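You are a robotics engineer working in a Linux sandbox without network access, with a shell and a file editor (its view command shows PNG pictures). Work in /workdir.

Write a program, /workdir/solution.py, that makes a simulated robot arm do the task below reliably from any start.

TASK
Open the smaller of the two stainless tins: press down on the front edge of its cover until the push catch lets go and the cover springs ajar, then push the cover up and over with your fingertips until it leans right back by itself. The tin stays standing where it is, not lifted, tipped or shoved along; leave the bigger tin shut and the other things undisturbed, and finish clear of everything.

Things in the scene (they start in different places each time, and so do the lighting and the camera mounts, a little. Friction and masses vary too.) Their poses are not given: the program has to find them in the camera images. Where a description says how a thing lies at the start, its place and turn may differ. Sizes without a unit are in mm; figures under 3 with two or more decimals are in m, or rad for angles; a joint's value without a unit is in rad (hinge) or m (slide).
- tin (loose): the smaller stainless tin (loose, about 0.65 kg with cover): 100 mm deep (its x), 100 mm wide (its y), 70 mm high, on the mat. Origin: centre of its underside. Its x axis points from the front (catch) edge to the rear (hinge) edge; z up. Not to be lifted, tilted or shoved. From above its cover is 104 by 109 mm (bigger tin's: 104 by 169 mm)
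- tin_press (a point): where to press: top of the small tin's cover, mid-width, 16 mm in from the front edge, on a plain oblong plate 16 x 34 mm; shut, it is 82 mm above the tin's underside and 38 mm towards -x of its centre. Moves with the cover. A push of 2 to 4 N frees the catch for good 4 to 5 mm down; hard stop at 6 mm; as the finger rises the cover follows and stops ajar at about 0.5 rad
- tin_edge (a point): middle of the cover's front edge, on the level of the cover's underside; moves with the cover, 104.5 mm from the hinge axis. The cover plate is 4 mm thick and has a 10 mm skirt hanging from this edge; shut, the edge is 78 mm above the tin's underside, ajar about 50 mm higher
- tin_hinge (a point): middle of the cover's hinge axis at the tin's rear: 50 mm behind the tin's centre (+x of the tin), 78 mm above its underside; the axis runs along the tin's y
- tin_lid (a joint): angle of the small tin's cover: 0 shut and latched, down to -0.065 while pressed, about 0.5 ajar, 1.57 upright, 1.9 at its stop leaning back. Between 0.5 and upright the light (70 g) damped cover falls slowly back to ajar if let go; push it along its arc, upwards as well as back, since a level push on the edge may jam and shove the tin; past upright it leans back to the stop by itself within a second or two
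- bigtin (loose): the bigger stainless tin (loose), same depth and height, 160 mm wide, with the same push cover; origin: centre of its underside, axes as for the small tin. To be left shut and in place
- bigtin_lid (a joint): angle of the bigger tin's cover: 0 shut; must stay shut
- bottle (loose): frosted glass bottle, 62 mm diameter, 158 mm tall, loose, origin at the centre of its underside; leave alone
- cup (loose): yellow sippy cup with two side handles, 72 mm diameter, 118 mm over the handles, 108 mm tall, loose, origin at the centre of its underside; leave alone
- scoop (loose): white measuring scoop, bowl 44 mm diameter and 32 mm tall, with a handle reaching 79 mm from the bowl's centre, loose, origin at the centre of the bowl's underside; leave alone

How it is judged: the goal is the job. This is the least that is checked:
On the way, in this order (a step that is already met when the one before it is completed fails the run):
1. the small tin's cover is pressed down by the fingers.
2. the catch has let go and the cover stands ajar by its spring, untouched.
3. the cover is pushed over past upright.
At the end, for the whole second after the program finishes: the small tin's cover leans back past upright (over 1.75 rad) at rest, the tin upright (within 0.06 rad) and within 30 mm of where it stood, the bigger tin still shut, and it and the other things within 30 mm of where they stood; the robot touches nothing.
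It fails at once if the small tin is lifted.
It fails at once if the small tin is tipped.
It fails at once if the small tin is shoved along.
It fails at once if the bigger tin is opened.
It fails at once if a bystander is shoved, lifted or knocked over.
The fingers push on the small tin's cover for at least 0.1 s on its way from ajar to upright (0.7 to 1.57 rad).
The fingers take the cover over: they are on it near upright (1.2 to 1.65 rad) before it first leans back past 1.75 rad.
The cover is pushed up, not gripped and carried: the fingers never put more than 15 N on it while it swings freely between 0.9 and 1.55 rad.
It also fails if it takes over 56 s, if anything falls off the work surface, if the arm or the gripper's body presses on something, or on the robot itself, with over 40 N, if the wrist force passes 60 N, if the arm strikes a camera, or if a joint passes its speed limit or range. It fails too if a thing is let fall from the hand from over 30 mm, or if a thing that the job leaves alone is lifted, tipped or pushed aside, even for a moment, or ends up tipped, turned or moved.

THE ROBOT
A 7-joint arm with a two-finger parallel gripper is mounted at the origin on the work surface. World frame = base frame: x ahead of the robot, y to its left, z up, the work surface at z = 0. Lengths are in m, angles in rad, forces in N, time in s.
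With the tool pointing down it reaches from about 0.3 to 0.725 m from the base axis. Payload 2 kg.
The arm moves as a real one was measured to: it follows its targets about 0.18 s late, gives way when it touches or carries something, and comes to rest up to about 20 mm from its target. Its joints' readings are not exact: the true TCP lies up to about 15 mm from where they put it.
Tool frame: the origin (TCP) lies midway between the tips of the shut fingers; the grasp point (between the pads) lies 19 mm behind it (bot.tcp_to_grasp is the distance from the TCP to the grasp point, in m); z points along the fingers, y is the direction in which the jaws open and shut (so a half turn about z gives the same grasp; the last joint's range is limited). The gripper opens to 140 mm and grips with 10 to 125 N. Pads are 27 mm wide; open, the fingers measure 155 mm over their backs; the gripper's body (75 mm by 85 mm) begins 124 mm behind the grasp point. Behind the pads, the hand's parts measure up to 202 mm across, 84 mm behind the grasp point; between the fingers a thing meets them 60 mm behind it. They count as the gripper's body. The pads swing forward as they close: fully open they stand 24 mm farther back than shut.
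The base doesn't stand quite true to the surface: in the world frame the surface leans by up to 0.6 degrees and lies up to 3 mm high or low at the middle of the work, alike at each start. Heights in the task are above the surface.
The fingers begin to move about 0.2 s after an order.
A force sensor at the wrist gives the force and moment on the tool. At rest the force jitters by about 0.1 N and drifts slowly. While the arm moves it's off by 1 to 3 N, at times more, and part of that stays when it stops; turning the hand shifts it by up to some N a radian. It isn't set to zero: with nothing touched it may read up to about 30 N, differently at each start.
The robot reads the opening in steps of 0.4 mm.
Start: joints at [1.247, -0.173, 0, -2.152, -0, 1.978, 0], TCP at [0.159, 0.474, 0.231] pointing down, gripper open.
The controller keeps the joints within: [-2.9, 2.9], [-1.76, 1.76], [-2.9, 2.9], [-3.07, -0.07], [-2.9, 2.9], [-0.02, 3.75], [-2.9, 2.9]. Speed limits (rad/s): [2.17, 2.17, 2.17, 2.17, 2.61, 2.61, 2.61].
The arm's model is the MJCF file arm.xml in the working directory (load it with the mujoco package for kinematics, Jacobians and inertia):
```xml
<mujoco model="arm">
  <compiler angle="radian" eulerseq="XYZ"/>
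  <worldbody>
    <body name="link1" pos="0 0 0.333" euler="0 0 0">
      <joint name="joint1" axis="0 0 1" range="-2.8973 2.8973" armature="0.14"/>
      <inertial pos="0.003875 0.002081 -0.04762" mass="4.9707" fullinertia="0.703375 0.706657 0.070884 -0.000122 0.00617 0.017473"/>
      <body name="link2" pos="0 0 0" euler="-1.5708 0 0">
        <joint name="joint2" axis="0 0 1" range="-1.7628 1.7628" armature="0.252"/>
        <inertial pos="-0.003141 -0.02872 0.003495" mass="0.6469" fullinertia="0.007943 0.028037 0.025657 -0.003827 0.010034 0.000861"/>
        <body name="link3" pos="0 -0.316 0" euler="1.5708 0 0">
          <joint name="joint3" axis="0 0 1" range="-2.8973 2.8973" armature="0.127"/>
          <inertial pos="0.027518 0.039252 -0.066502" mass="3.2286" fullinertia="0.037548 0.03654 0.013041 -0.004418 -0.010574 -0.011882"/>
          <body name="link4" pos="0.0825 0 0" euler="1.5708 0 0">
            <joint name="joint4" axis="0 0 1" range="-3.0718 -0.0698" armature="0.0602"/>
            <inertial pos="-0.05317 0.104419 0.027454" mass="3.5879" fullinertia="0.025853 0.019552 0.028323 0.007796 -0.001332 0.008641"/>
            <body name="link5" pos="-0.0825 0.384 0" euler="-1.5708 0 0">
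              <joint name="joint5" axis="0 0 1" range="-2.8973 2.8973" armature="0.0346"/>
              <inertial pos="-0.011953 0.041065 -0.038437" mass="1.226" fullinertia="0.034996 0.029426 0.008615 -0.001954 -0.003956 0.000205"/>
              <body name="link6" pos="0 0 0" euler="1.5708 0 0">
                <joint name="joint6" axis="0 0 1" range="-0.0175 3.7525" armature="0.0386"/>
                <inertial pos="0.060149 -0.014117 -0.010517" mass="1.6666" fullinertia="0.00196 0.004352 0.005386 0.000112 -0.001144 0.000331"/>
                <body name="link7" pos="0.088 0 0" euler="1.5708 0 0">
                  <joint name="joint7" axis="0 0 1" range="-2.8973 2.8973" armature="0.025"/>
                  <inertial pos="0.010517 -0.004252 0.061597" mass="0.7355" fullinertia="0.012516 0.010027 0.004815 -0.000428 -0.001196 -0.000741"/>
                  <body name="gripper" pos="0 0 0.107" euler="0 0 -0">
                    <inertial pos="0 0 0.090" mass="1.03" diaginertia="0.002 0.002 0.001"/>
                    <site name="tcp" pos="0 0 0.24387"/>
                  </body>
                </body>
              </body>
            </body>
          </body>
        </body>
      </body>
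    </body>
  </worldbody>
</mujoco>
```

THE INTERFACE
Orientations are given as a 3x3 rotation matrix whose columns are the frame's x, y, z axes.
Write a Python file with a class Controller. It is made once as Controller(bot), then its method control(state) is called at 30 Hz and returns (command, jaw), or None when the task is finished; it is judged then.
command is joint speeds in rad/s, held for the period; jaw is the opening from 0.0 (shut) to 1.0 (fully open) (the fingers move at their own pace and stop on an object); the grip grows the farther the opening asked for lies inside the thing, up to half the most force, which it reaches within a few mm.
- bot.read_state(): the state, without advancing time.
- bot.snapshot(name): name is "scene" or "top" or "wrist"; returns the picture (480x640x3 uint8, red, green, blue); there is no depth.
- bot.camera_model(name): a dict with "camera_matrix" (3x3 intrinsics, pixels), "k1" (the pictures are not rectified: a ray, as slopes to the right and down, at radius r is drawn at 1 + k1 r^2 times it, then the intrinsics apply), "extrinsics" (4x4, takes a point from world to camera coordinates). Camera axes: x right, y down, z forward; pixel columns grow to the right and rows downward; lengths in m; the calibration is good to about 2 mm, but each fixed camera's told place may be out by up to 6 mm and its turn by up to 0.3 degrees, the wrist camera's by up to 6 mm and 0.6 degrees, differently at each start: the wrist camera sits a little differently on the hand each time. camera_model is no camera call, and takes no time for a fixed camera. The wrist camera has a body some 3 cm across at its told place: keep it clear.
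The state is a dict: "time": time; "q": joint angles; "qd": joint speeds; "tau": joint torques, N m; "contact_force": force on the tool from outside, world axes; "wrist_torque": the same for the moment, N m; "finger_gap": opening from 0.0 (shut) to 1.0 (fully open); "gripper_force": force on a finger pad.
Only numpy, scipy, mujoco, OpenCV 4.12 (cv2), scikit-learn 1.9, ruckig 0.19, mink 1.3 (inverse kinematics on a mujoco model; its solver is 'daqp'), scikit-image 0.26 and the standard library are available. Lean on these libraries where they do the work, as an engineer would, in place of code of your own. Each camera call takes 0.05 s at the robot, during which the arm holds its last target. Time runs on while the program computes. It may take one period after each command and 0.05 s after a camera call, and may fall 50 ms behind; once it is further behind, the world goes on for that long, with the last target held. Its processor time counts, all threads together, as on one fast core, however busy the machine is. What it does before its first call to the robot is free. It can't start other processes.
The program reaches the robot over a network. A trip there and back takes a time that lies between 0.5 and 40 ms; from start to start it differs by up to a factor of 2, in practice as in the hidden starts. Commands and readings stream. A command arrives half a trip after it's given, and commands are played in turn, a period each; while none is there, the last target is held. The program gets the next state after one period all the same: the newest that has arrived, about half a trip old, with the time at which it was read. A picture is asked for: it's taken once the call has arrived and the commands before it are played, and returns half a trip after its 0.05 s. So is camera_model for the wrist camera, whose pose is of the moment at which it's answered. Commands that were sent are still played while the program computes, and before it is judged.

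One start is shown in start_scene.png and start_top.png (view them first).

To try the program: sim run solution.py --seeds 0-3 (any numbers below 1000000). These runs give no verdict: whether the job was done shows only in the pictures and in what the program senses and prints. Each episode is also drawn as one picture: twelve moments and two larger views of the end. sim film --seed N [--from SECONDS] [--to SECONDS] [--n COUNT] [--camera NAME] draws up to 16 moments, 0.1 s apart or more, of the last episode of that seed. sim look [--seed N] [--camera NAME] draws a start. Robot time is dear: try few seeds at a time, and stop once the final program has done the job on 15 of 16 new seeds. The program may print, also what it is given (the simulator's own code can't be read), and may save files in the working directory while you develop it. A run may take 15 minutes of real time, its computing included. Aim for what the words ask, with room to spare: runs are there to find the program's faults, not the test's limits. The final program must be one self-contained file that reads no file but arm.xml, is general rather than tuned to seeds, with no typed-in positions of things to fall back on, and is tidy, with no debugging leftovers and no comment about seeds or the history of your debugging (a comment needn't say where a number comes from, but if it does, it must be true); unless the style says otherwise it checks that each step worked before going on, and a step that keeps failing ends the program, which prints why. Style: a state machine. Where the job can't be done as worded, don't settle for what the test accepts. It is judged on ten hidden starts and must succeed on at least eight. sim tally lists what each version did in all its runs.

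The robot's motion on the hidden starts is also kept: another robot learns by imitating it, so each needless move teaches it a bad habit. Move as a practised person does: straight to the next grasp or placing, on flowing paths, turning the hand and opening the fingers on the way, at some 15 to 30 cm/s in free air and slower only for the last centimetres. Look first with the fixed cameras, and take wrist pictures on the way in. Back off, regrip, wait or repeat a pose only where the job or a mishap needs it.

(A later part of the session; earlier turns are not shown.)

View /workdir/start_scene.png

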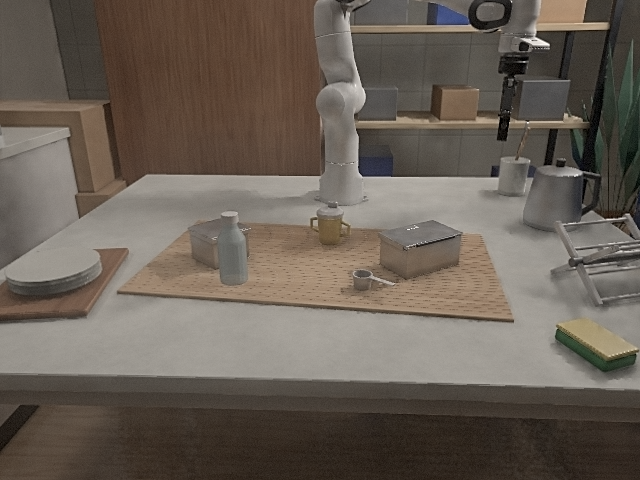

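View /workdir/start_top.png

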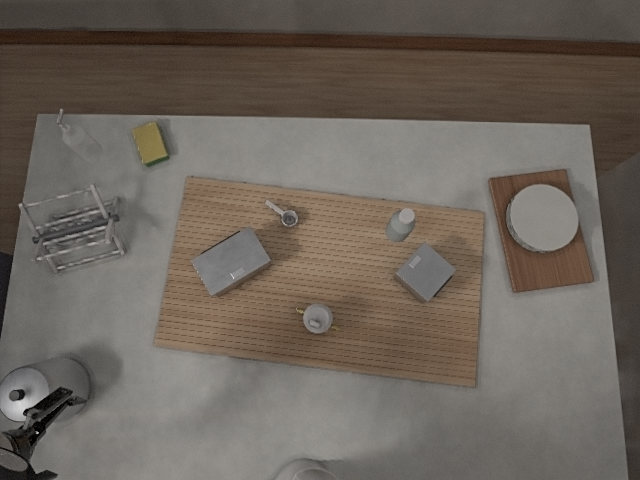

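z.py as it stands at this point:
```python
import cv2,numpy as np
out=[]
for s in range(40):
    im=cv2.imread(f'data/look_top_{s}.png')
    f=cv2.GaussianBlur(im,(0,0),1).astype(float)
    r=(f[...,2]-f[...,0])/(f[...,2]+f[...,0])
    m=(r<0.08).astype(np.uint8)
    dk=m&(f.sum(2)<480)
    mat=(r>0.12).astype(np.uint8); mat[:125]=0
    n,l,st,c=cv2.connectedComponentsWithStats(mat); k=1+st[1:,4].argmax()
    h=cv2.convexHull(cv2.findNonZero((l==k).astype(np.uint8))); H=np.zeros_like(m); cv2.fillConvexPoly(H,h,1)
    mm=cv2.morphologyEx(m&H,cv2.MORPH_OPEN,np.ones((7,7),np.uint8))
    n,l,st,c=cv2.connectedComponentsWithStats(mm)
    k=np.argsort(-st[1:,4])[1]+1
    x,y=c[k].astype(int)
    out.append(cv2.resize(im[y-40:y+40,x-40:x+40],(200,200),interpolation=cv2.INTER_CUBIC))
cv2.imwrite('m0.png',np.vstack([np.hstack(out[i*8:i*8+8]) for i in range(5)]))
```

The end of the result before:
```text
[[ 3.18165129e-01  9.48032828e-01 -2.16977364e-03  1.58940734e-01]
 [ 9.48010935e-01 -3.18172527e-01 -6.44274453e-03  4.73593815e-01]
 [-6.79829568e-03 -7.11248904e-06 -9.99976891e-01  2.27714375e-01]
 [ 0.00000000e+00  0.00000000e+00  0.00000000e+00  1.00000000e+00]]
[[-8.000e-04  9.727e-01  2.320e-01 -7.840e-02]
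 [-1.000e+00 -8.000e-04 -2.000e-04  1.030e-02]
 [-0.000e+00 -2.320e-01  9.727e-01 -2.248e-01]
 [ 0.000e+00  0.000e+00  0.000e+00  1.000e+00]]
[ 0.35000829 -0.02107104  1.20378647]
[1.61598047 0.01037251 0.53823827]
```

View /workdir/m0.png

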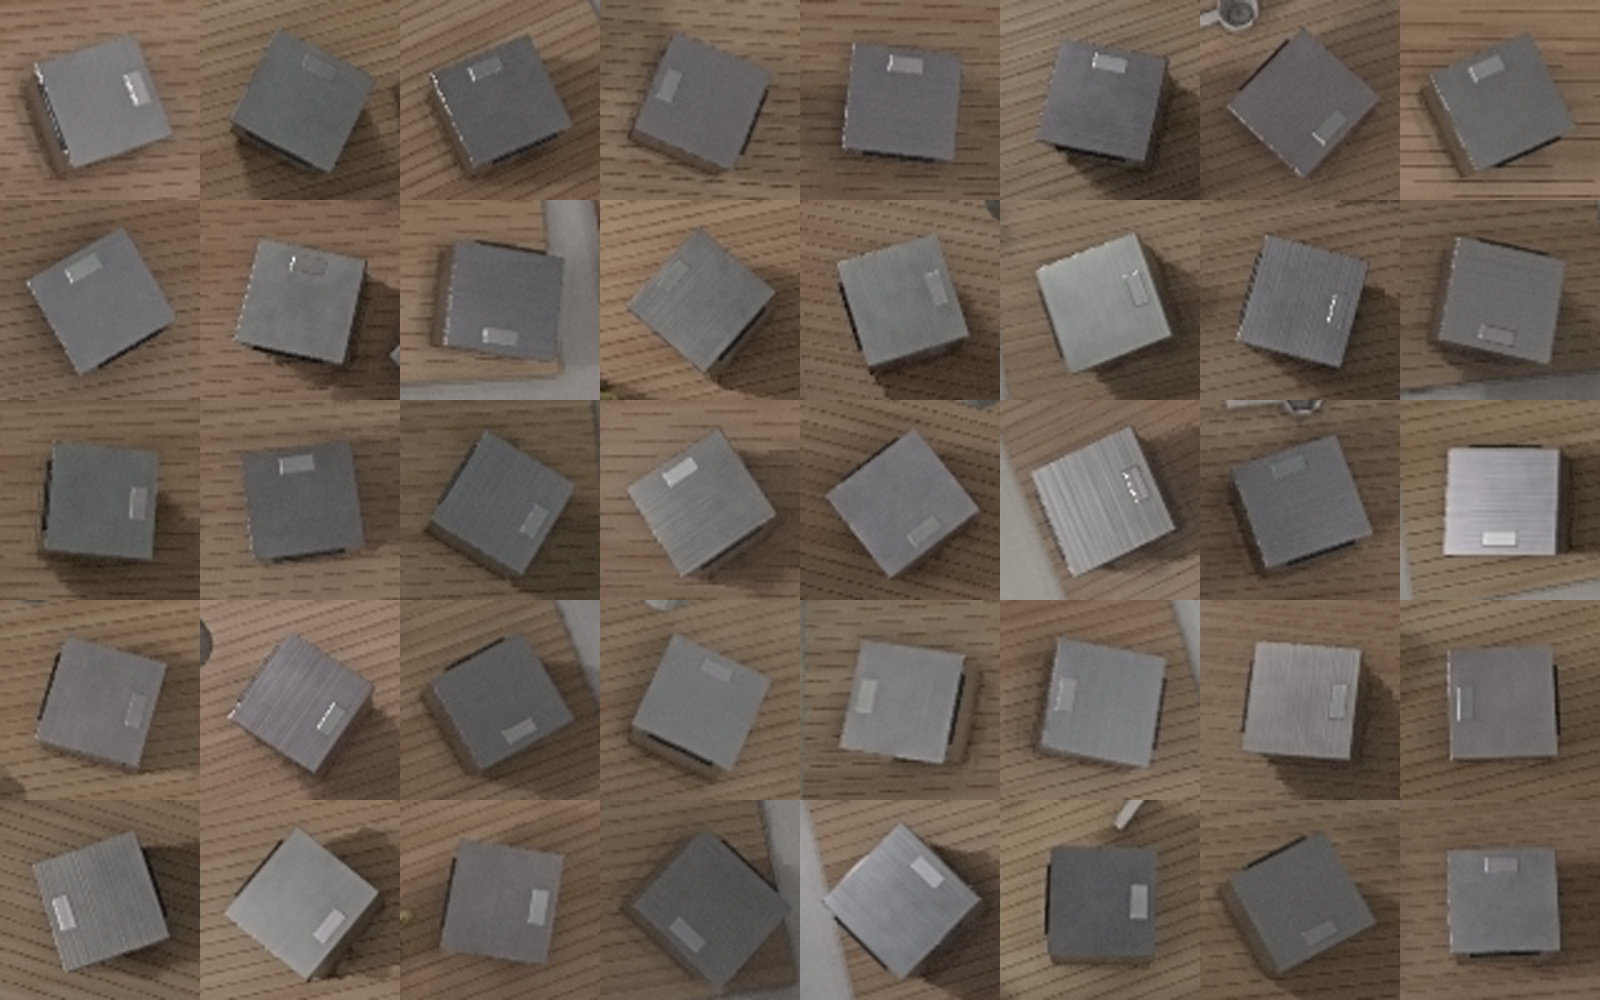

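```bash
cd /workdir; cat > vis.py <<'E'
import cv2
import numpy as np
from scipy.optimize import least_squares

cv2.setNumThreads(1)

# The tins, in metres, in their own frame (x from the catch to the hinge, z up).
HINGE = np.array([0.050, 0.0, 0.078])
COVER_LENGTH = 0.1045
COVER_THICKNESS = 0.004
COVER_TOP = 0.082
COVER_MID_X = HINGE[0] - COVER_LENGTH / 2
SKIRT = 0.010
SMALL_WIDTH, BIG_WIDTH = 0.109, 0.169
PRESS = np.array([-0.038, 0.0, COVER_TOP])
MAT = 0.004


def rot_z(a):
    c, s = np.cos(a), np.sin(a)
    return np.array([[c, -s, 0], [s, c, 0], [0, 0, 1]])


class Tin:
    """Pose of a tin: centre of its underside and yaw."""

    def __init__(self, pos, yaw, width=SMALL_WIDTH):
        self.pos, self.yaw, self.width = np.array(pos, float), float(yaw), width

    def world(self, p):
        return np.asarray(p) @ rot_z(self.yaw).T + self.pos

    def local(self, p):
        return (np.asarray(p) - self.pos) @ rot_z(self.yaw)

    def moved(self, d):
        return Tin(self.pos + d[:3], self.yaw + d[3], self.width)

    def turned(self, quarters):
        """The same cover outline with another side as the front."""
        yaw = self.yaw + quarters * np.pi / 2
        mid = np.array([COVER_MID_X, 0, 0])
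        return Tin(self.world(mid) - rot_z(yaw) @ mid, yaw, self.width)


def cover_points(along, across, angle=0.0, lift=COVER_THICKNESS):
    """Tin-frame points of the cover, `along` from the hinge and `lift` above its underside."""
    along, across, lift = np.broadcast_arrays(along, across, lift)
    c, s = np.cos(angle), np.sin(angle)
    return HINGE + np.stack([-c * along + s * lift, across, s * along + c * lift], -1)


class View:
    """A picture with the camera that took it."""

    def __init__(self, rgb, model, extrinsics=None):
        self.rgb = rgb
        self.K, self.k1 = np.asarray(model["camera_matrix"]), model["k1"]
        self.E = np.array(model["extrinsics"] if extrinsics is None else extrinsics)

    def project(self, p):
        c = p @ self.E[:3, :3].T + self.E[:3, 3]
        s = c[..., :2] / np.maximum(c[..., 2:], 0.02)
        s = s * (1 + self.k1 * np.minimum((s * s).sum(-1, keepdims=True), 1.5))
        return s * np.diag(self.K)[:2] + self.K[:2, 2]

    def sample(self, image, p):
        """Values of `image` at a two-dimensional array of world points."""
        uv = self.project(p).astype(np.float32)
        return cv2.remap(image, uv, None, cv2.INTER_LINEAR, borderMode=cv2.BORDER_REPLICATE)

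    def features(self, blur):
        """Log brightness and (scaled) warmth of colour, which separates wood from steel."""
        f = cv2.log(cv2.GaussianBlur(self.rgb.astype(np.float32), (0, 0), blur) + 8)
        return cv2.transform(f, np.array([[0.3, 0.5, 0.2], [2, 0, -2]], np.float32))


def outline(width, angle=0.0, count=24):
    """Points on the four edges of a cover's top (front, rear, sides) and outward normals."""
    t = np.linspace(-0.44, 0.44, count)
    along, one = (0.5 + t) * COVER_LENGTH, np.ones(count)
    a = np.r_[one * COVER_LENGTH, 0 * one, along, along]
    b = np.r_[t * width, t * width, one * width / 2, -one * width / 2]
    points = cover_points(a, b, angle)
    normals = cover_points(a + np.repeat([1, -1, 0, 0], count),
                           b + np.repeat([0, 0, 1, -1], count), angle) - points
    return points, normals


class Overview:
    """Finds the things on the mat in the top camera's picture."""

    CELL = 0.003
    X = np.arange(0.20, 0.86, CELL)
    Y = np.arange(-0.56, 0.56, CELL)

    def __init__(self, view):
        self.view = view
        self.features = view.features(0.7)
        warmth = self.plane(self.features, 0.0)[..., 1]
        grey, wood = np.percentile(warmth, [20, 80])
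        self.steel = np.clip((wood - self.features[..., 1]) / (wood - grey) * 2.5 - 0.6, 0, 1)
        mask = cv2.morphologyEx((warmth > (grey + wood) / 2).astype(np.uint8),
                                cv2.MORPH_OPEN, np.ones((5, 5), np.uint8))
        contours, _ = cv2.findContours(mask, cv2.RETR_EXTERNAL, cv2.CHAIN_APPROX_SIMPLE)
        hull = cv2.convexHull(max(contours, key=cv2.contourArea))
        self.free = cv2.fillConvexPoly(np.zeros_like(mask), hull, 1)

    def plane(self, image, z):
        x, y = np.meshgrid(self.X, self.Y, indexing="ij")
        return self.view.sample(image, np.stack([x, y, np.full_like(x, z)], -1))

    def claim(self, xy, radius):
        cell = np.round((np.asarray(xy[:2]) - [self.X[0], self.Y[0]]) / self.CELL).astype(int)
        cv2.circle(self.free, (int(cell[1]), int(cell[0])), int(radius / self.CELL), 0, -1)

    def cover_score(self, xy, yaw, width):
        """For covers centred at xy (n x 2): grey inside, and a step across each of the edges."""
        points, normals = outline(width, count=6)
        points = points - [COVER_MID_X, 0, 0]
        inner = points * [0.5, 0.5, 1]
        rings = np.r_[points - 0.004 * normals, points + 0.004 * normals, inner] @ rot_z(yaw).T
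        p = np.c_[xy, np.full(len(xy), MAT)][:, None] + rings
        f = self.view.sample(cv2.merge([self.features, self.steel]), p).reshape(-1, 3, 4, 6, 3)
        step = np.linalg.norm(f[:, 0, ..., :2] - f[:, 1, ..., :2], axis=-1)
        step = np.minimum(step, 0.5).mean(-1) / 0.5
        grey = f[:, ::2, ..., 2].mean((1, 2, 3))
        return (step.mean(1) + step.min(1)) / 2 * grey ** 2

    def find_tin(self, width):
        """The best cover of that width and its score (0 to 1); its front is still open."""
        steel = self.plane(self.steel, COVER_TOP + MAT)
        core = cv2.erode(cv2.blur(steel, (3, 3)), cv2.getStructuringElement(cv2.MORPH_ELLIPSE, (27, 27)))
        i, j = np.nonzero(((core > 0.5) & (self.free > 0))[::2, ::2])
        if len(i) == 0:
            return None, 0.0
        xy = np.c_[self.X[2 * i], self.Y[2 * j]]
        yaws = np.arange(0, np.pi / 2 if width == SMALL_WIDTH else np.pi, 0.08)
        scores = np.array([self.cover_score(xy, yaw, width) for yaw in yaws])
        k, n = np.unravel_index(scores.argmax(), scores.shape)
        pos = np.r_[xy[n], MAT] - rot_z(yaws[k]) @ [COVER_MID_X, 0, 0]
        self.claim(xy[n], 0.075)
        return Tin(pos, yaws[k], width), float(scores[k, n])

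    def find_round(self, levels, bonus=0.0):
        """Centre of the best grey column, given as (height, radius) pairs."""
        score = bonus
        for z, radius in levels:
            r = np.hypot(*np.mgrid[-17:18, -17:18]) * self.CELL
            disc, ring = r < radius, (r > radius + 0.004) & (r < radius + 0.014)
            kernel = (disc / disc.sum() - 0.6 * ring / ring.sum()).astype(np.float32)
            score = score + cv2.filter2D(self.plane(self.steel, z), -1, kernel) / len(levels)
        i, j = np.unravel_index(np.argmax(score * self.free), score.shape)
        xy = np.array([self.X[i], self.Y[j]])
        self.claim(xy, 0.06)
        return xy

    def find_cup(self):
        r, g, b = cv2.split(cv2.log(cv2.blur(self.view.rgb.astype(np.float32), (2, 2)) + 8))
        yellow = (g - b) - 1.5 * (r - g)
        yellow = self.plane(yellow, 0.06)
        yellow = (yellow > np.median(yellow[self.free > 0]) + 0.3).astype(np.float32)
        return self.find_round([(0.09, 0.034)], np.minimum(cv2.blur(yellow, (37, 37)) * 30, 0.4))

    def find_bottle(self):
        return self.find_round([(0.01, 0.029), (0.10, 0.029)])


def fit_cover(view, features, tin, reaches, pixel, angle=0.0, hidden=None, free_height=False):
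    """Moves the tin until its cover's outline lies on the picture's edges.

    Returns the tin and the share of outline points that found an edge there."""
    points, normals = outline(tin.width, angle)
    axes = np.eye(4) if free_height else np.eye(4)[[0, 1, 3]]
    for reach in reaches:
        offsets = np.arange(-reach, reach + pixel / 2, pixel)
        p = tin.world(points[:, None] + normals[:, None] * offsets[:, None])
        f = view.sample(features, p)
        step = np.linalg.norm(f[:, 2:] - f[:, :-2], axis=-1)
        if hidden is not None:
            step *= view.sample(hidden, p)[:, 1:-1] == 0
        step = cv2.blur(step.reshape(4, -1, step.shape[1]).transpose(1, 0, 2).reshape(len(step) // 4, -1), (1, 3))
        step = step.reshape(len(step), 4, -1).transpose(1, 0, 2).reshape(len(points), -1)
        best = step.argmax(1)
        weight = np.minimum(step.max(1) / 0.1, 1)
        found = view.project(p[np.arange(len(p)), best + 1])
        tangents = np.roll(normals.reshape(4, -1, 3), 2, 0).reshape(-1, 3)
        along = view.project(tin.world(points + 0.001 * tangents)) - view.project(tin.world(points))
        across = along[:, ::-1] * [1, -1] / np.linalg.norm(along, axis=1, keepdims=True)

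        def miss(d):
            return ((view.project(tin.moved(d @ axes).world(points)) - found) * across).sum(1)

        d = least_squares(lambda d: np.r_[miss(d) * weight, d * 30], np.zeros(len(axes)),
                          loss="soft_l1", f_scale=0.7, max_nfev=8).x
        share = np.mean((abs(miss(d)) < 2) & (weight > 0.3))
        tin = tin.moved(d @ axes)
    return tin, share


def front_scores(view, features, tin):
    """Evidence for each quarter turn of the tin: press plate in front, dark hinge bar behind."""
    scores = []
    for quarters in range(4):
        t = tin.turned(quarters)

        def brightness(along, across):
            p = cover_points(np.asarray(along)[:, None], np.asarray(across)[None])
            return view.sample(features, t.world(p))[..., 0]

        rows = np.linspace(0.081, 0.096, 7)
        plate = brightness(rows, np.linspace(-0.016, 0.016, 12))
        beside = brightness(rows, np.r_[-0.040:-0.023:6j, 0.023:0.040:6j])
        plate = np.minimum(abs(plate - np.median(beside, 1, keepdims=True)), 0.15).mean()
        bar = np.median(brightness(np.linspace(0.006, -0.012, 19), np.linspace(-0.034, 0.034, 12)), 1)
        dip = np.minimum(np.maximum.accumulate(bar), np.maximum.accumulate(bar[::-1])[::-1]) - bar
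        scores.append((plate, dip.max()))
    return np.array(scores)
E
cat > t1.py <<'E'
from vis import *
import pickle,glob,time
d=pickle.load(open(glob.glob('data/probe*')[0],'rb'))
out=[];big=[];R=[]
for s in range(80):
    im=cv2.imread(f'data/look_top_{s}.png'); v=View(im[...,::-1].copy(),d['top'][1])
    t0=time.process_time()
    o=Overview(v); b,sb=o.find_tin(BIG_WIDTH); t,ss=o.find_tin(SMALL_WIDTH); c=o.find_cup(); bo=o.find_bottle()
    t,sh=fit_cover(v,o.features,t,[0.008,0.004],0.001)
    sc=front_scores(v,o.features,t); tot=sc@[10,1.5]; k=tot.argmax(); t=t.turned(k)
    dt=time.process_time()-t0
    print(s,'%.2f %.2f %.2f %.2f'%(dt,sb,ss,sh),t.pos.round(3),'r %.3f'%np.hypot(*t.pos[:2]),'rel %d'%np.degrees((t.yaw-np.arctan2(t.pos[1],t.pos[0])+np.pi)%(2*np.pi)-np.pi),np.roll(sc,-k,0).T.round(2).tolist() if np.sort(tot)[-1]-np.sort(tot)[-2]<0.8 else '', 'marg %.2f'%(np.sort(tot)[-1]-np.sort(tot)[-2]),'bot',t.local(np.r_[bo,0])[:2].round(2),'cup',t.local(np.r_[c,0])[:2].round(2))
    R.append((t,b,c,bo))
    for T,col in((t,(0,255,0)),(b,(255,0,0))):
        for u in v.project(T.world(outline(T.width,count=8)[0])): cv2.circle(im,tuple(u.round().astype(int)),0,col,-1)
    cv2.circle(im,tuple(v.project(t.world(PRESS)).round().astype(int)),2,(0,0,255),-1)
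    cv2.circle(im,tuple(v.project(np.r_[c,.09]).round().astype(int)),4,(0,255,255),-1)
    cv2.line(im,tuple(v.project(np.r_[bo,0]).round().astype(int)),tuple(v.project(np.r_[bo,.158]).round().astype(int)),(255,0,255),2)
    out.append(im[130:400,130:530])
pickle.dump(R,open('data/layouts.pkl','wb'))
for k in range(4): cv2.imwrite(f'm{k}.png',np.vstack([np.hstack(out[k*20+i*4:k*20+i*4+4]) for i in range(5)]))
E
OMP_NUM_THREADS=1 python t1.py
```

View /workdir/m0.png

```text
Traceback (most recent call last):
  File "/workdir/t1.py", line 8, in <module>
    o=Overview(v); b,sb=o.find_tin(BIG_WIDTH); t,ss=o.find_tin(SMALL_WIDTH); c=o.find_cup(); bo=o.find_bottle()
                        ~~~~~~~~~~^^^^^^^^^^^
  File "/workdir/vis.py", line 139, in find_tin
    scores = np.array([self.cover_score(xy, yaw, width) for yaw in yaws])
                       ~~~~~~~~~~~~~~~~^^^^^^^^^^^^^^^^
  File "/workdir/vis.py", line 124, in cover_score
    f = self.view.sample(cv2.merge([self.features, self.steel]), p).reshape(-1, 3, 4, 6, 3)
                         ~~~~~~~~~^^^^^^^^^^^^^^^^^^^^^^^^^^^^^
cv2.error: OpenCV(4.12.0) /io/opencv/modules/core/src/merge.dispatch.cpp:130: error: (-215:Assertion failed) mv[i].size == mv[0].size && mv[i].depth() == depth in function 'merge'
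```

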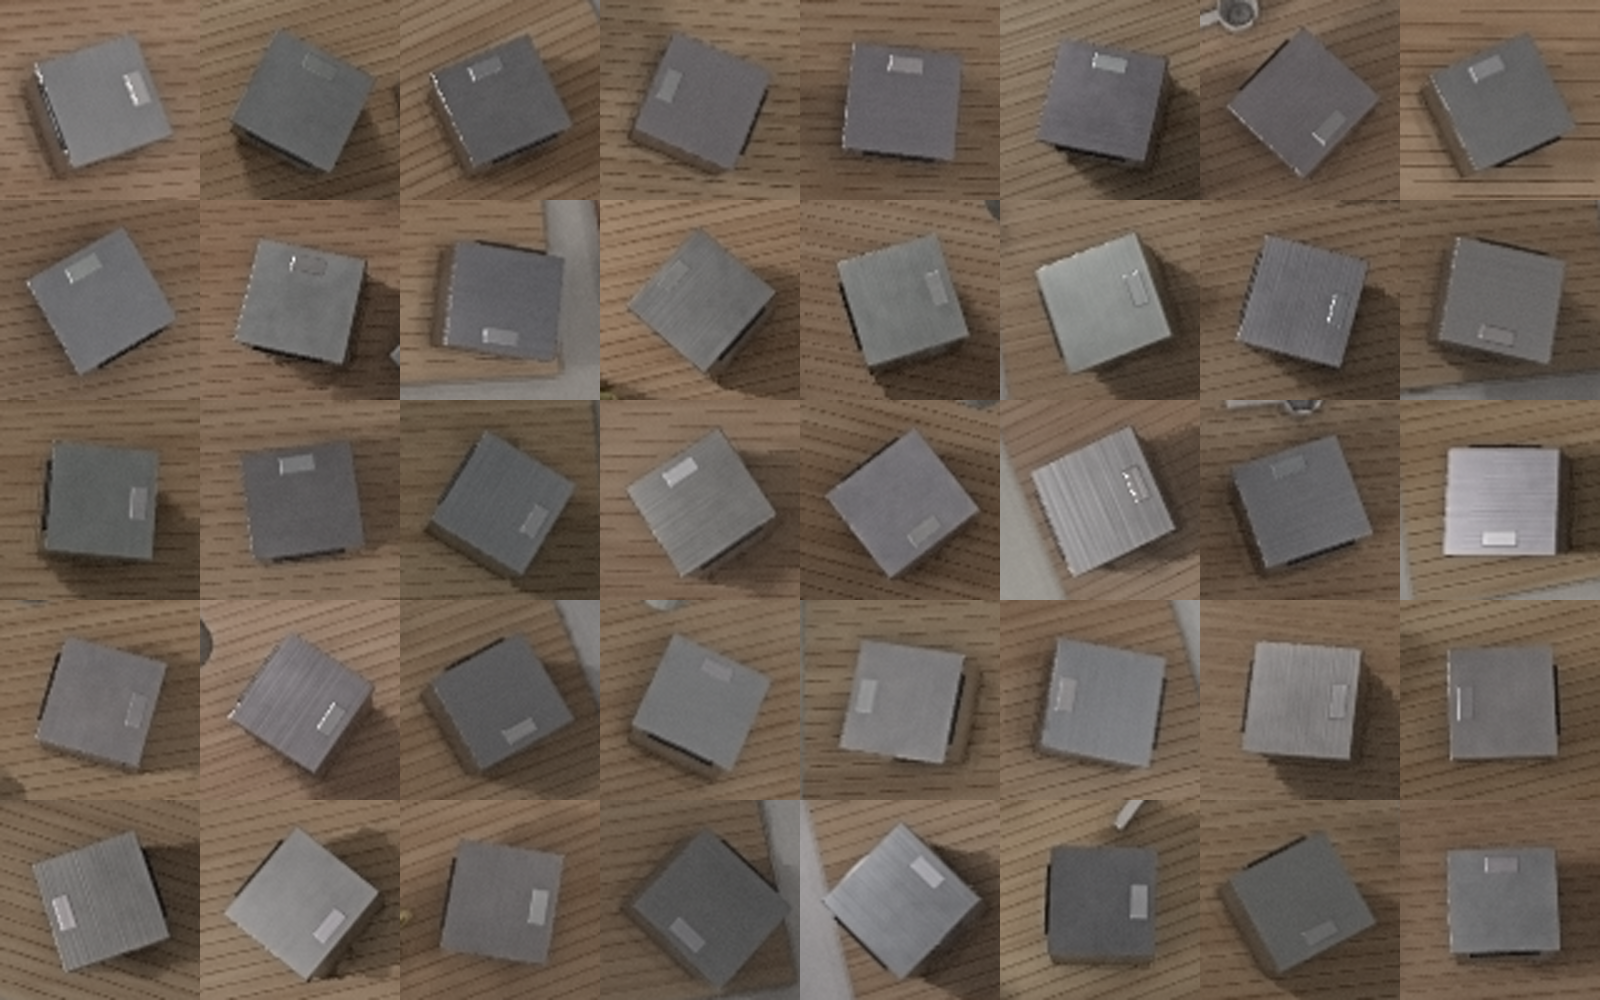

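```bash
cd /workdir; sed -i 's/grey, wood = np.percentile(warmth, \[20, 80\])/grey, wood = np.percentile(warmth, [20, 80]).tolist()/; s/cv2.merge(\[self.features, self.steel\]), p/self.layers, p/; s/^        mask = cv2.morphologyEx((warmth/        self.layers = np.dstack([self.features, self.steel])\n&/' vis.py; OMP_NUM_THREADS=1 python t1.py
```

View /workdir/m0.png

```text
0 0.11 0.86 0.62 1.00 [ 0.604 -0.303  0.004] r 0.676 rel 133  marg 1.05 bot [ 0.08 -0.19] cup [ 0.55 -0.02]
1 0.08 0.81 0.76 1.00 [ 0.475 -0.158  0.004] r 0.500 rel 169 [[0.05000000074505806, 0.009999999776482582, 0.009999999776482582, 0.019999999552965164], [0.10999999940395355, 0.05999999865889549, 0.009999999776482582, 0.009999999776482582]] marg 0.45 bot [-0.06 -0.27] cup [ 0.2  -0.23]
2 0.08 0.75 0.78 1.00 [ 0.621 -0.233  0.004] r 0.663 rel -137  marg 1.15 bot [-0.2 -0.4] cup [ 0.05 -0.23]
3 0.08 0.74 0.67 1.00 [ 0.569 -0.307  0.004] r 0.646 rel -87  marg 1.46 bot [-0.22  0.17] cup [-0.68 -0.06]
4 0.08 0.65 0.68 1.00 [ 0.465 -0.112  0.004] r 0.478 rel -174  marg 1.74 bot [ 0.   -0.16] cup [-0.3  -0.45]
5 0.08 0.83 0.67 1.00 [0.55  0.178 0.004] r 0.579 rel 148  marg 1.53 bot [-0.05  0.25] cup [-0.14 -0.25]
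6 0.09 0.85 0.83 1.00 [0.568 0.059 0.004] r 0.571 rel 39  marg 1.33 bot [-0.02 -0.26] cup [-0.23 -0.18]
7 0.09 0.84 0.78 1.00 [ 0.516 -0.342  0.004] r 0.620 rel -125  marg 1.92 bot [-0.21 -0.08] cup [-0.08 -0.25]
8 0.09 0.86 0.96 1.00 [ 0.486 -0.017  0.004] r 0.486 rel -149  marg 1.74 bot [-0.28 -0.01] cup [0.01 0.22]
9 0.09 0.89 0.75 1.00 [0.491 0.141 0.004] r 0.511 rel 151  marg 1.00 bot [-0.17 -0.11] cup [-0.21 -0.28]
10 0.10 0.87 0.46 1.00 [ 0.488 -0.374  0.004] r 0.615 rel 25  marg 1.39 bot [0.22 0.3 ] cup [-0.07  0.59]
11 0.09 0.70 0.63 1.00 [0.597 0.072 0.004] r 0.602 rel -139 [[0.05000000074505806, 0.019999999552965164, 0.029999999329447746, 0.019999999552965164], [0.25, 0.029999999329447746, 0.029999999329447746, 0.05000000074505806]] marg 0.59 bot [0.01 0.29] cup [-0.06 -0.16]
12 0.08 0.90 0.71 1.00 [0.608 0.016 0.004] r 0.608 rel 104  marg 1.26 bot [-0.15 -0.09] cup [-0.22  0.23]
13 0.08 0.81 0.72 1.00 [0.47  0.28  0.004] r 0.547 rel 78 [[0.03999999910593033, 0.009999999776482582, 0.009999999776482582, 0.009999999776482582], [0.20000000298023224, 0.10999999940395355, 0.05000000074505806, 0.029999999329447746]] marg 0.42 bot [-0.12 -0.13] cup [-0.24  0.15]
14 0.08 0.79 0.92 1.00 [0.566 0.045 0.004] r 0.568 rel 68 [[0.05000000074505806, 0.009999999776482582, 0.019999999552965164, 0.019999999552965164], [0.14000000059604645, 0.18000000715255737, 0.1599999964237213, 0.009999999776482582]] marg 0.33 bot [ 0.24 -0.03] cup [-0.25 -0.07]
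15 0.09 0.82 0.63 1.00 [ 0.484 -0.349  0.004] r 0.597 rel 21 [[0.05999999865889549, 0.009999999776482582, 0.0, 0.009999999776482582], [0.2800000011920929, 0.029999999329447746, 0.14000000059604645, 0.019999999552965164]] marg 0.77 bot [0.26 0.15] cup [-0.02  0.26]
16 0.09 0.78 0.91 1.00 [ 0.526 -0.199  0.004] r 0.562 rel 103  marg 1.69 bot [ 0.35 -0.14] cup [0.2  0.03]
17 0.08 0.71 0.68 1.00 [0.531 0.023 0.004] r 0.532 rel -176  marg 2.03 bot [-0.2   0.14] cup [-0.3 -0.3]
18 0.09 0.73 0.94 1.00 [ 0.602 -0.272  0.004] r 0.661 rel 80  marg 1.24 bot [ 0.24 -0.04] cup [0.44 0.34]
19 0.09 0.62 0.65 1.00 [0.496 0.187 0.004] r 0.530 rel -167  marg 1.30 bot [-0.02  0.39] cup [0.08 0.16]
20 0.09 0.73 0.98 1.00 [0.552 0.162 0.004] r 0.575 rel 20 [[0.07000000029802322, 0.019999999552965164, 0.009999999776482582, 0.029999999329447746], [0.23000000417232513, 0.029999999329447746, 0.11999999731779099, 0.03999999910593033]] marg 0.68 bot [ 0.07 -0.14] cup [-0.15 -0.1 ]
21 0.09 0.89 0.67 1.00 [0.395 0.237 0.004] r 0.460 rel 82 [[0.07000000029802322, 0.019999999552965164, 0.009999999776482582, 0.019999999552965164], [0.1599999964237213, 0.09000000357627869, 0.14000000059604645, 0.07999999821186066]] marg 0.59 bot [-0.38 -0.22] cup [-0.3   0.03]
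22 0.09 0.84 0.94 1.00 [ 0.575 -0.189  0.004] r 0.606 rel -145  marg 0.92 bot [-0.18 -0.26] cup [ 0.04 -0.48]
23 0.09 0.82 0.91 1.00 [0.487 0.29  0.004] r 0.566 rel -32  marg 1.21 bot [ 0.35 -0.33] cup [ 0.13 -0.51]
24 0.09 0.70 0.89 1.00 [ 0.597 -0.007  0.004] r 0.597 rel 73  marg 0.82 bot [ 0.11 -0.13] cup [0.16 0.14]
25 0.10 0.52 0.68 1.00 [0.651 0.1   0.004] r 0.658 rel 46 [[0.07999999821186066, 0.009999999776482582, 0.05000000074505806, 0.019999999552965164], [0.07999999821186066, 0.1899999976158142, 0.03999999910593033, 0.029999999329447746]] marg 0.41 bot [0.16 0.01] cup [-0.29 -0.21]
26 0.08 0.72 0.72 1.00 [ 0.612 -0.298  0.004] r 0.681 rel 52  marg 1.56 bot [0.25 0.19] cup [0.06 0.57]
27 0.09 0.94 0.78 1.00 [ 0.619 -0.223  0.004] r 0.658 rel 172  marg 0.92 bot [-0.13 -0.08] cup [ 0.36 -0.28]
28 0.09 0.92 0.88 1.00 [0.506 0.29  0.004] r 0.583 rel -129  marg 1.38 bot [0.15 0.11] cup [ 0.29 -0.02]
29 0.09 0.96 0.96 1.00 [ 0.523 -0.316  0.004] r 0.611 rel -71  marg 1.00 bot [-0.47  0.06] cup [-0.55 -0.21]
30 0.08 0.90 0.85 1.00 [0.535 0.225 0.004] r 0.580 rel 61 [[0.05000000074505806, 0.019999999552965164, 0.009999999776482582, 0.019999999552965164], [0.23000000417232513, 0.07999999821186066, 0.03999999910593033, 0.05000000074505806]] marg 0.56 bot [-0.09 -0.18] cup [-0.49  0.02]
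31 0.08 0.81 0.74 1.00 [ 0.506 -0.05   0.004] r 0.509 rel -83  marg 0.89 bot [0.11 0.23] cup [0.22 0.04]
32 0.09 0.74 0.79 1.00 [0.47  0.078 0.004] r 0.477 rel -82  marg 1.29 bot [ 0.24 -0.14] cup [-0.18  0.4 ]
33 0.09 0.67 0.85 1.00 [0.531 0.223 0.004] r 0.576 rel 27  marg 1.40 bot [ 0.08 -0.25] cup [-0.15 -0.18]
34 0.08 0.79 0.66 1.00 [0.461 0.047 0.004] r 0.464 rel 73  marg 1.45 bot [ 0.13 -0.15] cup [0.13 0.07]
35 0.09 0.72 0.47 1.00 [ 0.366 -0.397  0.004] r 0.540 rel 2  marg 1.71 bot [0.02 0.34] cup [-0.46  0.41]
36 0.09 0.69 0.66 1.00 [0.458 0.322 0.004] r 0.559 rel 101  marg 1.06 bot [-0.24 -0.1 ] cup [-0.3   0.16]
37 0.08 0.68 0.74 1.00 [0.586 0.001 0.004] r 0.586 rel 87  marg 1.81 bot [ 0.19 -0.07] cup [-0.29 -0.04]
38 0.08 0.72 0.79 1.00 [ 0.533 -0.344  0.004] r 0.635 rel 57  marg 1.28 bot [ 0.21 -0.  ] cup [0.08 0.25]
39 0.08 0.83 0.85 1.00 [ 0.568 -0.027  0.004] r 0.569 rel -176  marg 1.11 bot [-0.21 -0.07] cup [0.01 0.29]
40 0.08 0.84 0.75 1.00 [ 0.418 -0.28   0.004] r 0.503 rel 129 [[0.10999999940395355, 0.009999999776482582, 0.019999999552965164, 0.009999999776482582], [0.05000000074505806, 0.019999999552965164, 0.05000000074505806, 0.2199999988079071]] marg 0.70 bot [ 0.11 -0.24] cup [ 0.47 -0.02]
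41 0.09 0.71 0.75 1.00 [0.506 0.296 0.004] r 0.586 rel -41  marg 0.90 bot [ 0.28 -0.09] cup [ 0.23 -0.52]
42 0.08 0.70 0.61 1.00 [ 0.593 -0.041  0.004] r 0.594 rel -67  marg 1.44 bot [-0.08  0.18] cup [-0.34  0.3 ]
43 0.09 0.81 0.70 1.00 [ 0.447 -0.235  0.004] r 0.505 rel -166  marg 2.09 bot [-0.22 -0.26] cup [ 0.06 -0.5 ]
44 0.08 0.72 0.68 1.00 [ 0.606 -0.211  0.004] r 0.641 rel -81  marg 0.94 bot [-0.38  0.01] cup [-0.4  -0.23]
45 0.08 0.80 0.73 1.00 [ 0.556 -0.218  0.004] r 0.597 rel -88  marg 1.83 bot [-0.14  0.15] cup [-0.13 -0.09]
46 0.08 0.69 0.77 1.00 [0.505 0.318 0.004] r 0.597 rel 126  marg 1.67 bot [-0.35  0.38] cup [-0.19  0.49]
47 0.08 0.90 0.82 1.00 [ 0.447 -0.302  0.004] r 0.539 rel -127  marg 1.41 bot [-0.33 -0.15] cup [-0.22 -0.51]
48 0.09 0.84 0.95 1.00 [0.48  0.244 0.004] r 0.538 rel -120  marg 1.19 bot [0.39 0.25] cup [0.27 0.03]
49 0.08 0.65 0.71 1.00 [ 0.522 -0.161  0.004] r 0.546 rel -96  marg 1.57 bot [-0.09  0.25] cup [-0.33 -0.19]
50 0.09 0.87 0.94 1.00 [ 0.515 -0.005  0.004] r 0.515 rel -123  marg 1.49 bot [-0.19  0.11] cup [-0.48  0.01]
51 0.09 0.78 0.73 1.00 [ 0.45  -0.034  0.004] r 0.452 rel 94  marg 1.16 bot [ 0.13 -0.3 ] cup [ 0.22 -0.11]
52 0.09 0.82 0.92 1.00 [ 0.512 -0.043  0.004] r 0.514 rel -92  marg 1.18 bot [0.13 0.22] cup [-0.45  0.22]
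53 0.09 0.82 0.76 1.00 [ 0.618 -0.298  0.004] r 0.686 rel -67  marg 1.55 bot [-0.11  0.19] cup [-0.69  0.15]
54 0.09 0.83 0.78 1.00 [0.51  0.235 0.004] r 0.561 rel 93  marg 0.91 bot [-0.41 -0.11] cup [-0.55  0.18]
55 0.09 0.70 0.67 0.98 [ 0.531 -0.359  0.004] r 0.641 rel 87  marg 0.92 bot [0.44 0.18] cup [0.37 0.39]
56 0.08 0.75 0.91 1.00 [0.572 0.265 0.004] r 0.630 rel -124 [[0.05999999865889549, 0.009999999776482582, 0.019999999552965164, 0.019999999552965164], [0.28999999165534973, 0.019999999552965164, 0.029999999329447746, 0.12999999523162842]] marg 0.68 bot [0.03 0.14] cup [ 0.24 -0.03]
57 0.08 0.74 0.80 1.00 [ 0.522 -0.231  0.004] r 0.571 rel 4  marg 1.40 bot [0.04 0.51] cup [-0.19  0.46]
58 0.08 0.63 0.85 1.00 [0.608 0.272 0.004] r 0.666 rel -123  marg 0.89 bot [0.41 0.19] cup [ 0.28 -0.03]
59 0.09 0.80 0.76 1.00 [ 0.524 -0.273  0.004] r 0.591 rel -176  marg 1.34 bot [-0.09 -0.12] cup [ 0.14 -0.23]
60 0.09 0.84 0.68 1.00 [0.555 0.215 0.004] r 0.595 rel -72  marg 1.17 bot [0.2  0.02] cup [ 0.12 -0.19]
61 0.08 0.80 0.94 1.00 [0.41  0.209 0.004] r 0.460 rel 49 [[0.05000000074505806, 0.019999999552965164, 0.019999999552965164, 0.009999999776482582], [0.2199999988079071, 0.03999999910593033, 0.09000000357627869, 0.3499999940395355]] marg 0.14 bot [ 0.   -0.27] cup [-0.5  -0.14]
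62 0.09 0.89 0.75 1.00 [ 0.571 -0.327  0.004] r 0.658 rel -165  marg 1.35 bot [-0.02 -0.4 ] cup [ 0.11 -0.24]
63 0.08 0.80 0.71 1.00 [ 0.587 -0.244  0.004] r 0.636 rel 10  marg 1.01 bot [-0.01  0.49] cup [-0.23  0.43]
64 0.09 0.77 0.73 1.00 [ 0.527 -0.002  0.004] r 0.527 rel 62  marg 1.07 bot [ 0.23 -0.01] cup [0.16 0.22]
65 0.10 0.79 0.75 1.00 [0.485 0.245 0.004] r 0.543 rel -14 [[0.07000000029802322, 0.009999999776482582, 0.05000000074505806, 0.009999999776482582], [0.4000000059604645, 0.009999999776482582, 0.18000000715255737, 0.019999999552965164]] marg 0.56 bot [ 0.26 -0.14] cup [-0.02 -0.35]
66 0.09 0.81 0.69 1.00 [ 0.496 -0.298  0.004] r 0.579 rel -76  marg 1.26 bot [-0.47  0.19] cup [-0.27  0.  ]
67 0.11 0.61 0.60 1.00 [ 0.569 -0.298  0.004] r 0.642 rel 178  marg 1.23 bot [ 0.17 -0.25] cup [ 0.17 -0.7 ]
68 0.09 0.90 0.97 1.00 [0.436 0.232 0.004] r 0.494 rel 35 [[0.07999999821186066, 0.019999999552965164, 0.009999999776482582, 0.019999999552965164], [0.10000000149011612, 0.029999999329447746, 0.0, 0.05000000074505806]] marg 0.68 bot [ 0.04 -0.3 ] cup [-0.18 -0.21]
69 0.09 0.73 0.75 1.00 [ 0.502 -0.265  0.004] r 0.568 rel -94  marg 1.19 bot [-0.45 -0.13] cup [-0.39 -0.35]
70 0.09 0.73 0.69 1.00 [0.584 0.05  0.004] r 0.586 rel -94  marg 1.38 bot [0.21 0.23] cup [-0.32  0.22]
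71 0.09 0.70 0.73 1.00 [0.598 0.039 0.004] r 0.599 rel 7  marg 1.18 bot [0.11 0.08] cup [-0.14  0.2 ]
72 0.08 0.76 0.56 1.00 [ 0.488 -0.094  0.004] r 0.497 rel 5  marg 1.18 bot [0.22 0.15] cup [-0.01 -0.2 ]
73 0.09 0.81 0.77 1.00 [0.448 0.251 0.004] r 0.513 rel -37 [[0.03999999910593033, 0.009999999776482582, 0.009999999776482582, 0.019999999552965164], [0.3199999928474426, 0.05000000074505806, 0.3799999952316284, 0.0]] marg 0.23 bot [ 0.31 -0.45] cup [ 0.06 -0.26]
74 0.10 0.90 0.74 1.00 [ 0.656 -0.11   0.004] r 0.665 rel 139 [[0.029999999329447746, 0.019999999552965164, 0.009999999776482582, 0.009999999776482582], [0.3199999928474426, 0.07999999821186066, 0.07999999821186066, 0.0]] marg 0.50 bot [ 0.03 -0.13] cup [0.31 0.03]
75 0.08 0.71 0.81 1.00 [ 0.458 -0.266  0.004] r 0.530 rel 122  marg 0.91 bot [ 0.46 -0.18] cup [0.49 0.  ]
76 0.09 0.77 0.60 1.00 [ 0.456 -0.258  0.004] r 0.524 rel 15  marg 1.62 bot [0.13 0.12] cup [-0.18  0.53]
77 0.08 0.77 0.77 1.00 [0.613 0.187 0.004] r 0.640 rel 10  marg 1.26 bot [ 0.02 -0.38] cup [-0.27 -0.47]
78 0.09 0.87 0.73 1.00 [ 0.541 -0.327  0.004] r 0.632 rel 135  marg 1.37 bot [ 0.01 -0.26] cup [ 0.25 -0.02]
79 0.09 0.72 0.48 1.00 [ 0.632 -0.068  0.004] r 0.636 rel 150  marg 1.44 bot [-0.21  0.04] cup [-0.08  0.29]
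```

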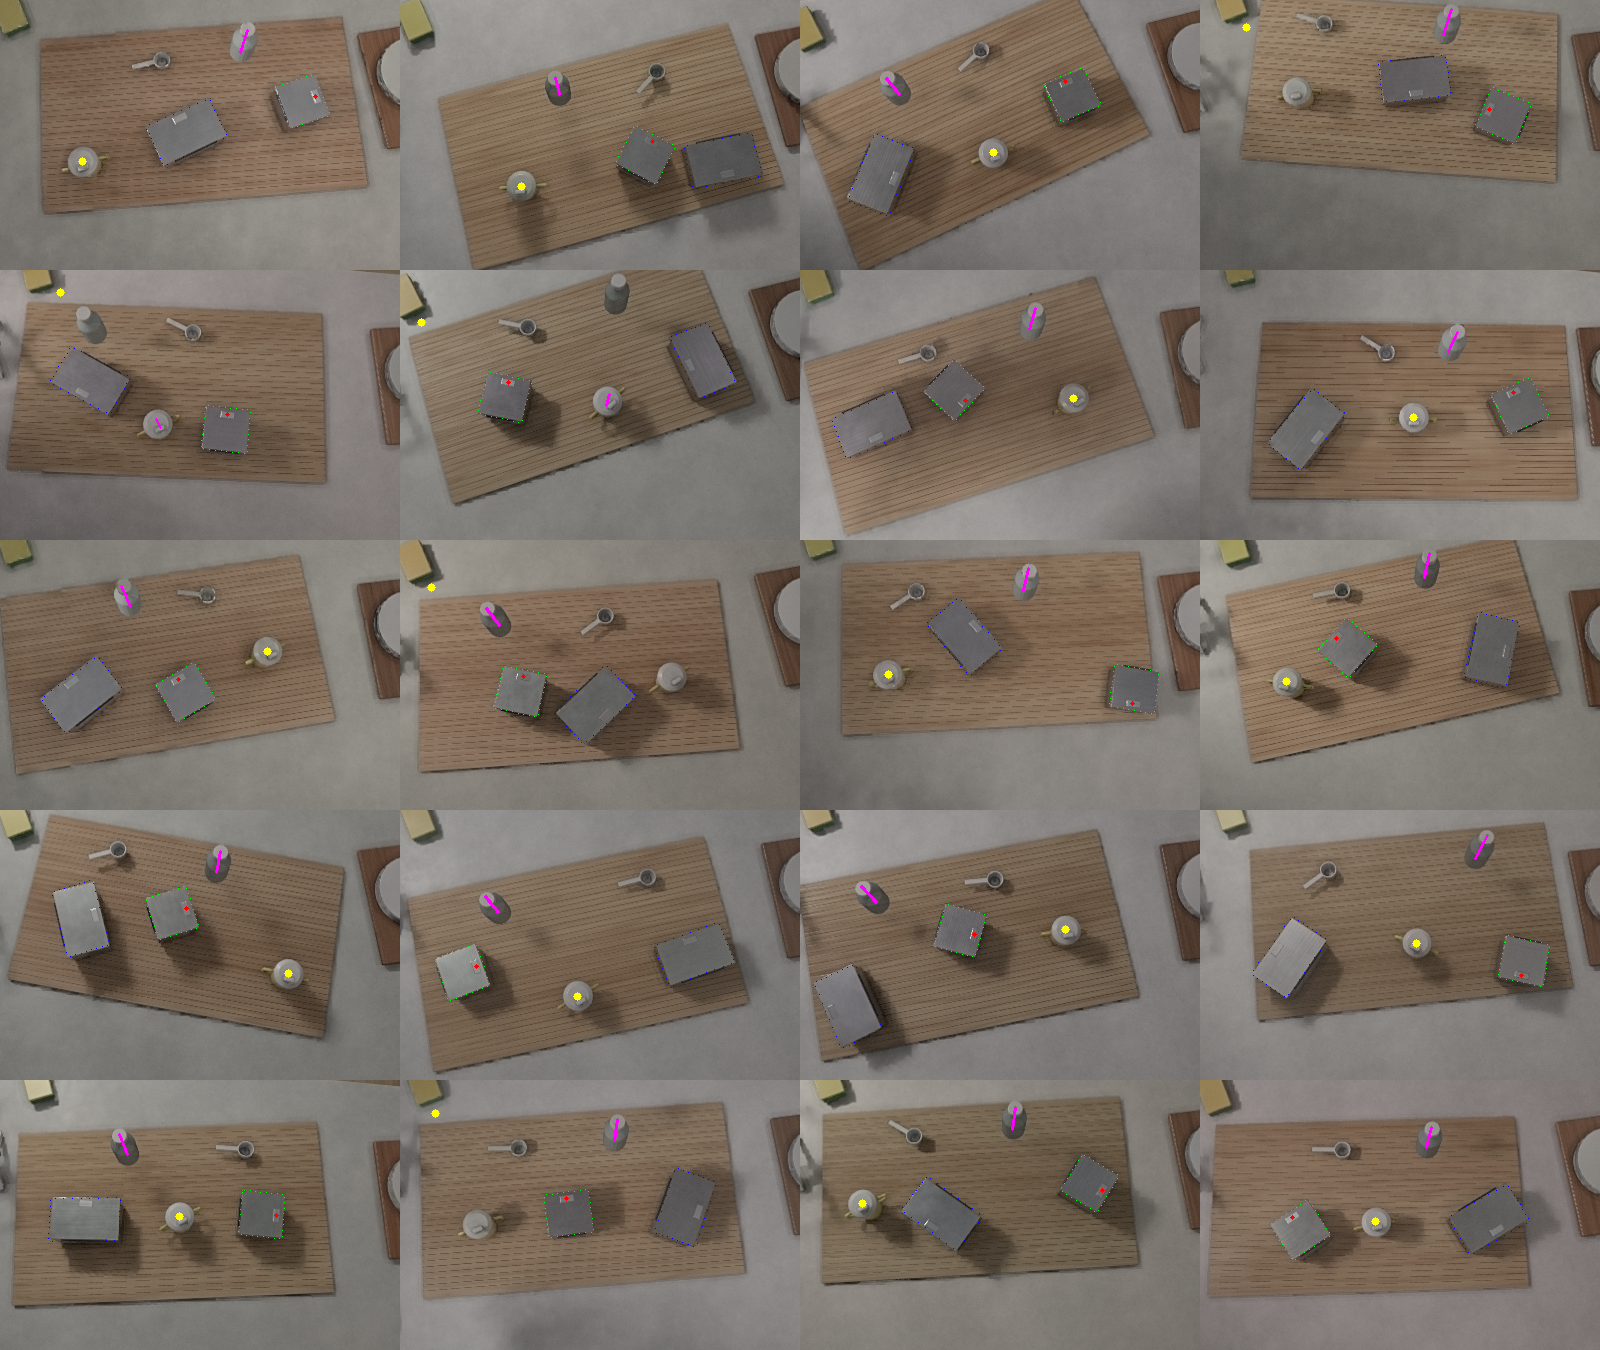

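```bash
cd /workdir; python - <<'E'
s=open('vis.py').read()
s=s.replace("""+ 0.3).astype(np.float32)
""","""+ 0.3).astype(np.float32)
        yellow *= cv2.erode(self.free, np.ones((5, 5), np.uint8))
""")
open('vis.py','w').write(s)
E
cat > exp1.py <<'E'
import mujoco, mink, pickle, time
from scipy.interpolate import CubicSpline
DT=1/30
def tool_rot(yaw,tilt,flip):
    c,s=np.cos(tilt),np.sin(tilt)
    x=np.array([-c,0,-s])*(-1 if flip else 1); z=np.array([s,0,-c])
    return rot_z(yaw)@np.c_[x,np.cross(z,x),z]
class Controller:
    def __init__(s,bot):
        s.bot=bot
        s.m=mujoco.MjModel.from_xml_path('arm.xml'); s.cfg=mink.Configuration(s.m)
        s.task=mink.FrameTask('tcp','site',1.0,0.3); s.post=mink.PostureTask(s.m,0.01)
        s.log=[];s.pics=[]; s.g=s.run()
    def ik(s,q,p,R,n=2):
        s.cfg.update(q); s.task.set_target(mink.SE3.from_rotation_and_translation(mink.SO3.from_matrix(R),p))
        for _ in range(n):
            qq=s.cfg.q.copy(); qq[2]*=0.9; s.post.set_target(qq)
            s.cfg.integrate_inplace(mink.solve_ik(s.cfg,[s.task,s.post],1,'daqp',1e-5),1)
        return s.cfg.q.copy()
    def pic(s,name,tag):
        t0=s.bot.read_state(); im=s.bot.snapshot(name); t1=s.bot.read_state(); cm=s.bot.camera_model(name); t2=s.bot.read_state()
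        s.pics.append((name,tag,im,cm,t0,t1,t2)); return View(im,cm)
    def step(s,p,R):
        q=s.ik(s.q,p,R); s.q=q
        s.hist.append((s.st['time'],q))
        T=np.array([h[0] for h in s.hist[-20:]]);Q=np.array([h[1] for h in s.hist[-20:]])
        qd=np.array([np.interp(s.st['time']-0.18,T,Q[:,i]) for i in range(7)])
        s.off+=s.ki*(qd-s.st['q'])*DT
        tg=q+s.off; v=np.clip((tg-s.tg)/DT,-1.9,1.9); s.tg=s.tg+v*DT
        s.log.append((s.st,q,s.tg.copy(),p.copy(),s.tag)); s.p=p
        return v,0.0
    def go(s,pts,T,R):
        pts=np.array([s.p]+list(pts)); u=np.r_[0,np.cumsum(np.linalg.norm(np.diff(pts,axis=0),axis=1)+1e-9)]; c=CubicSpline(u/u[-1],pts,bc_type='natural')
        for t in np.linspace(0,1,int(T/DT))[1:]:
            k=t**3*(10-15*t+6*t*t); yield s.step(c(k),R(k) if callable(R) else R)
    def run(s):
        v=s.pic('top','start'); s.pic('wrist','start'); s.pic('scene','start')
        o=Overview(v); b,_=o.find_tin(BIG_WIDTH); t,_=o.find_tin(SMALL_WIDTH)
        t,_=fit_cover(v,o.features,t,[0.008,0.004],0.001); t=t.turned((front_scores(v,o.features,t)@[10,1]).argmax()); s.tin=t
        s.q=s.st['q'].copy(); s.tg=s.q.copy(); s.off=np.zeros(7); s.hist=[]; s.ki=0; s.tag='transit'
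        s.cfg.update(s.q); T0=s.cfg.get_transform_frame_to_world('tcp','site'); s.p=T0.translation(); R0=T0.rotation().as_matrix()
        rel=(t.yaw-np.arctan2(t.pos[1],t.pos[0])+np.pi)%(2*np.pi)-np.pi; flip=abs(rel)<np.pi/2
        y0=np.arctan2(R0[1,0],R0[0,0])+(0 if flip else np.pi); az=np.arctan2(t.pos[1],t.pos[0])
        y1=y0-1.247+az+(rel if flip else (rel+2*np.pi)%(2*np.pi)-np.pi); y1+=(t.yaw-y1+np.pi)%(2*np.pi)-np.pi
        phi=0.42; R=tool_rot(t.yaw,phi,flip); n=np.array([np.cos(phi),0,np.sin(phi)]); w=np.array([-np.sin(phi),0,np.cos(phi)])
        print(t.pos,t.yaw,rel,flip)
        P=PRESS+0.0135*n
        yield from s.go([t.world(P+[0,0,0.13])],3.0,lambda k:tool_rot(y0+(y1-y0)*k,phi*k,flip))
        for _ in range(15): yield s.step(s.p,R)
        s.pic('wrist','high'); s.ki=2.0; s.tag='down'
        for i,c in enumerate(s.go([t.world(P+[0,0,0.03])],1.2,R)):
            yield c
            if i==20: s.pic('wrist','moving')
        for _ in range(20): yield s.step(s.p,R)
        s.pic('wrist','low'); s.tag='press'; s.ki=0
        f0=s.st['contact_force'][2]
        for _ in range(100):
            yield s.step(s.p-[0,0,0.025*DT],R)
            if s.st['contact_force'][2]-f0>8: break
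        s.tag='hold'
        for _ in range(10): yield s.step(s.p,R)
        s.pic('wrist','pressed'); s.tag='back'
        yield from s.go([t.world(P+[-0.012,0,0.016]),t.world([-0.085,0,0.1])],1.0,R)
        s.ki=2
        for k in range(3):
            s.pic('wrist',f'ajar{k}')
            for _ in range(8): yield s.step(s.p,R)
        s.pic('top','ajar'); s.pic('scene','ajar')
        s.tag='push'
        pts=[t.world(cover_points(COVER_LENGTH,0,a,-SKIRT)-0.0135*n-0.025*w) for a in np.linspace(0.5,1.72,8)]
        yield from s.go(pts,2.6,R)
        s.tag='leave'
        for _ in range(6): yield s.step(s.p,R)
        s.pic('wrist','over')
        yield from s.go([s.p+rot_z(t.yaw)@[-0.05,0,0.05]],0.8,R)
        for k in range(2):
            s.pic('wrist',f'end{k}')
            for _ in range(10): yield s.step(s.p,R)
        s.pic('top','end'); s.pic('scene','end')
        pickle.dump(dict(log=s.log,pics=s.pics,tin=(t.pos,t.yaw),flip=flip),open('data/e1_%d_%d.pkl'%(t.pos[0]*100,t.pos[1]*100),'wb'))
    def control(s,st):
        s.st=st; return next(s.g,None)
E
cat vis.py exp1.py > e1.py; sim run e1.py --seeds 8,15; ls data/*.pkl pics
```

```text
seed 8: ran (15.68 s, 0.08 s of it while the program computed)
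  peaks (forces smoothed over 0.04 s; joint_speed as a share of its limit): {'wrist_N': 9.62, 'joint_speed': 0.34}
  printed:
    [ 0.48283359 -0.02803022  0.004     ] 3.691803055212095 -2.5333937618537563 False
seed 15: ran (15.51 s, 0.09 s of it while the program computed)
  peaks (forces smoothed over 0.04 s; joint_speed as a share of its limit): {'wrist_N': 8.28, 'joint_speed': 0.64}
  printed:
    [ 0.48719665 -0.33623108  0.004     ] 6.095338899749033 0.4162274936357715 True
seed 8 drawn, picture: /workdir/pics/film_3_8.png
seed 15 drawn, picture: /workdir/pics/film_3_15.png
2 run
data/e1_48_-2.pkl
data/e1_48_-33.pkl
data/layouts.pkl
data/probe_1799212817.216.pkl

pics:
film_3_15.png
film_3_8.png
```

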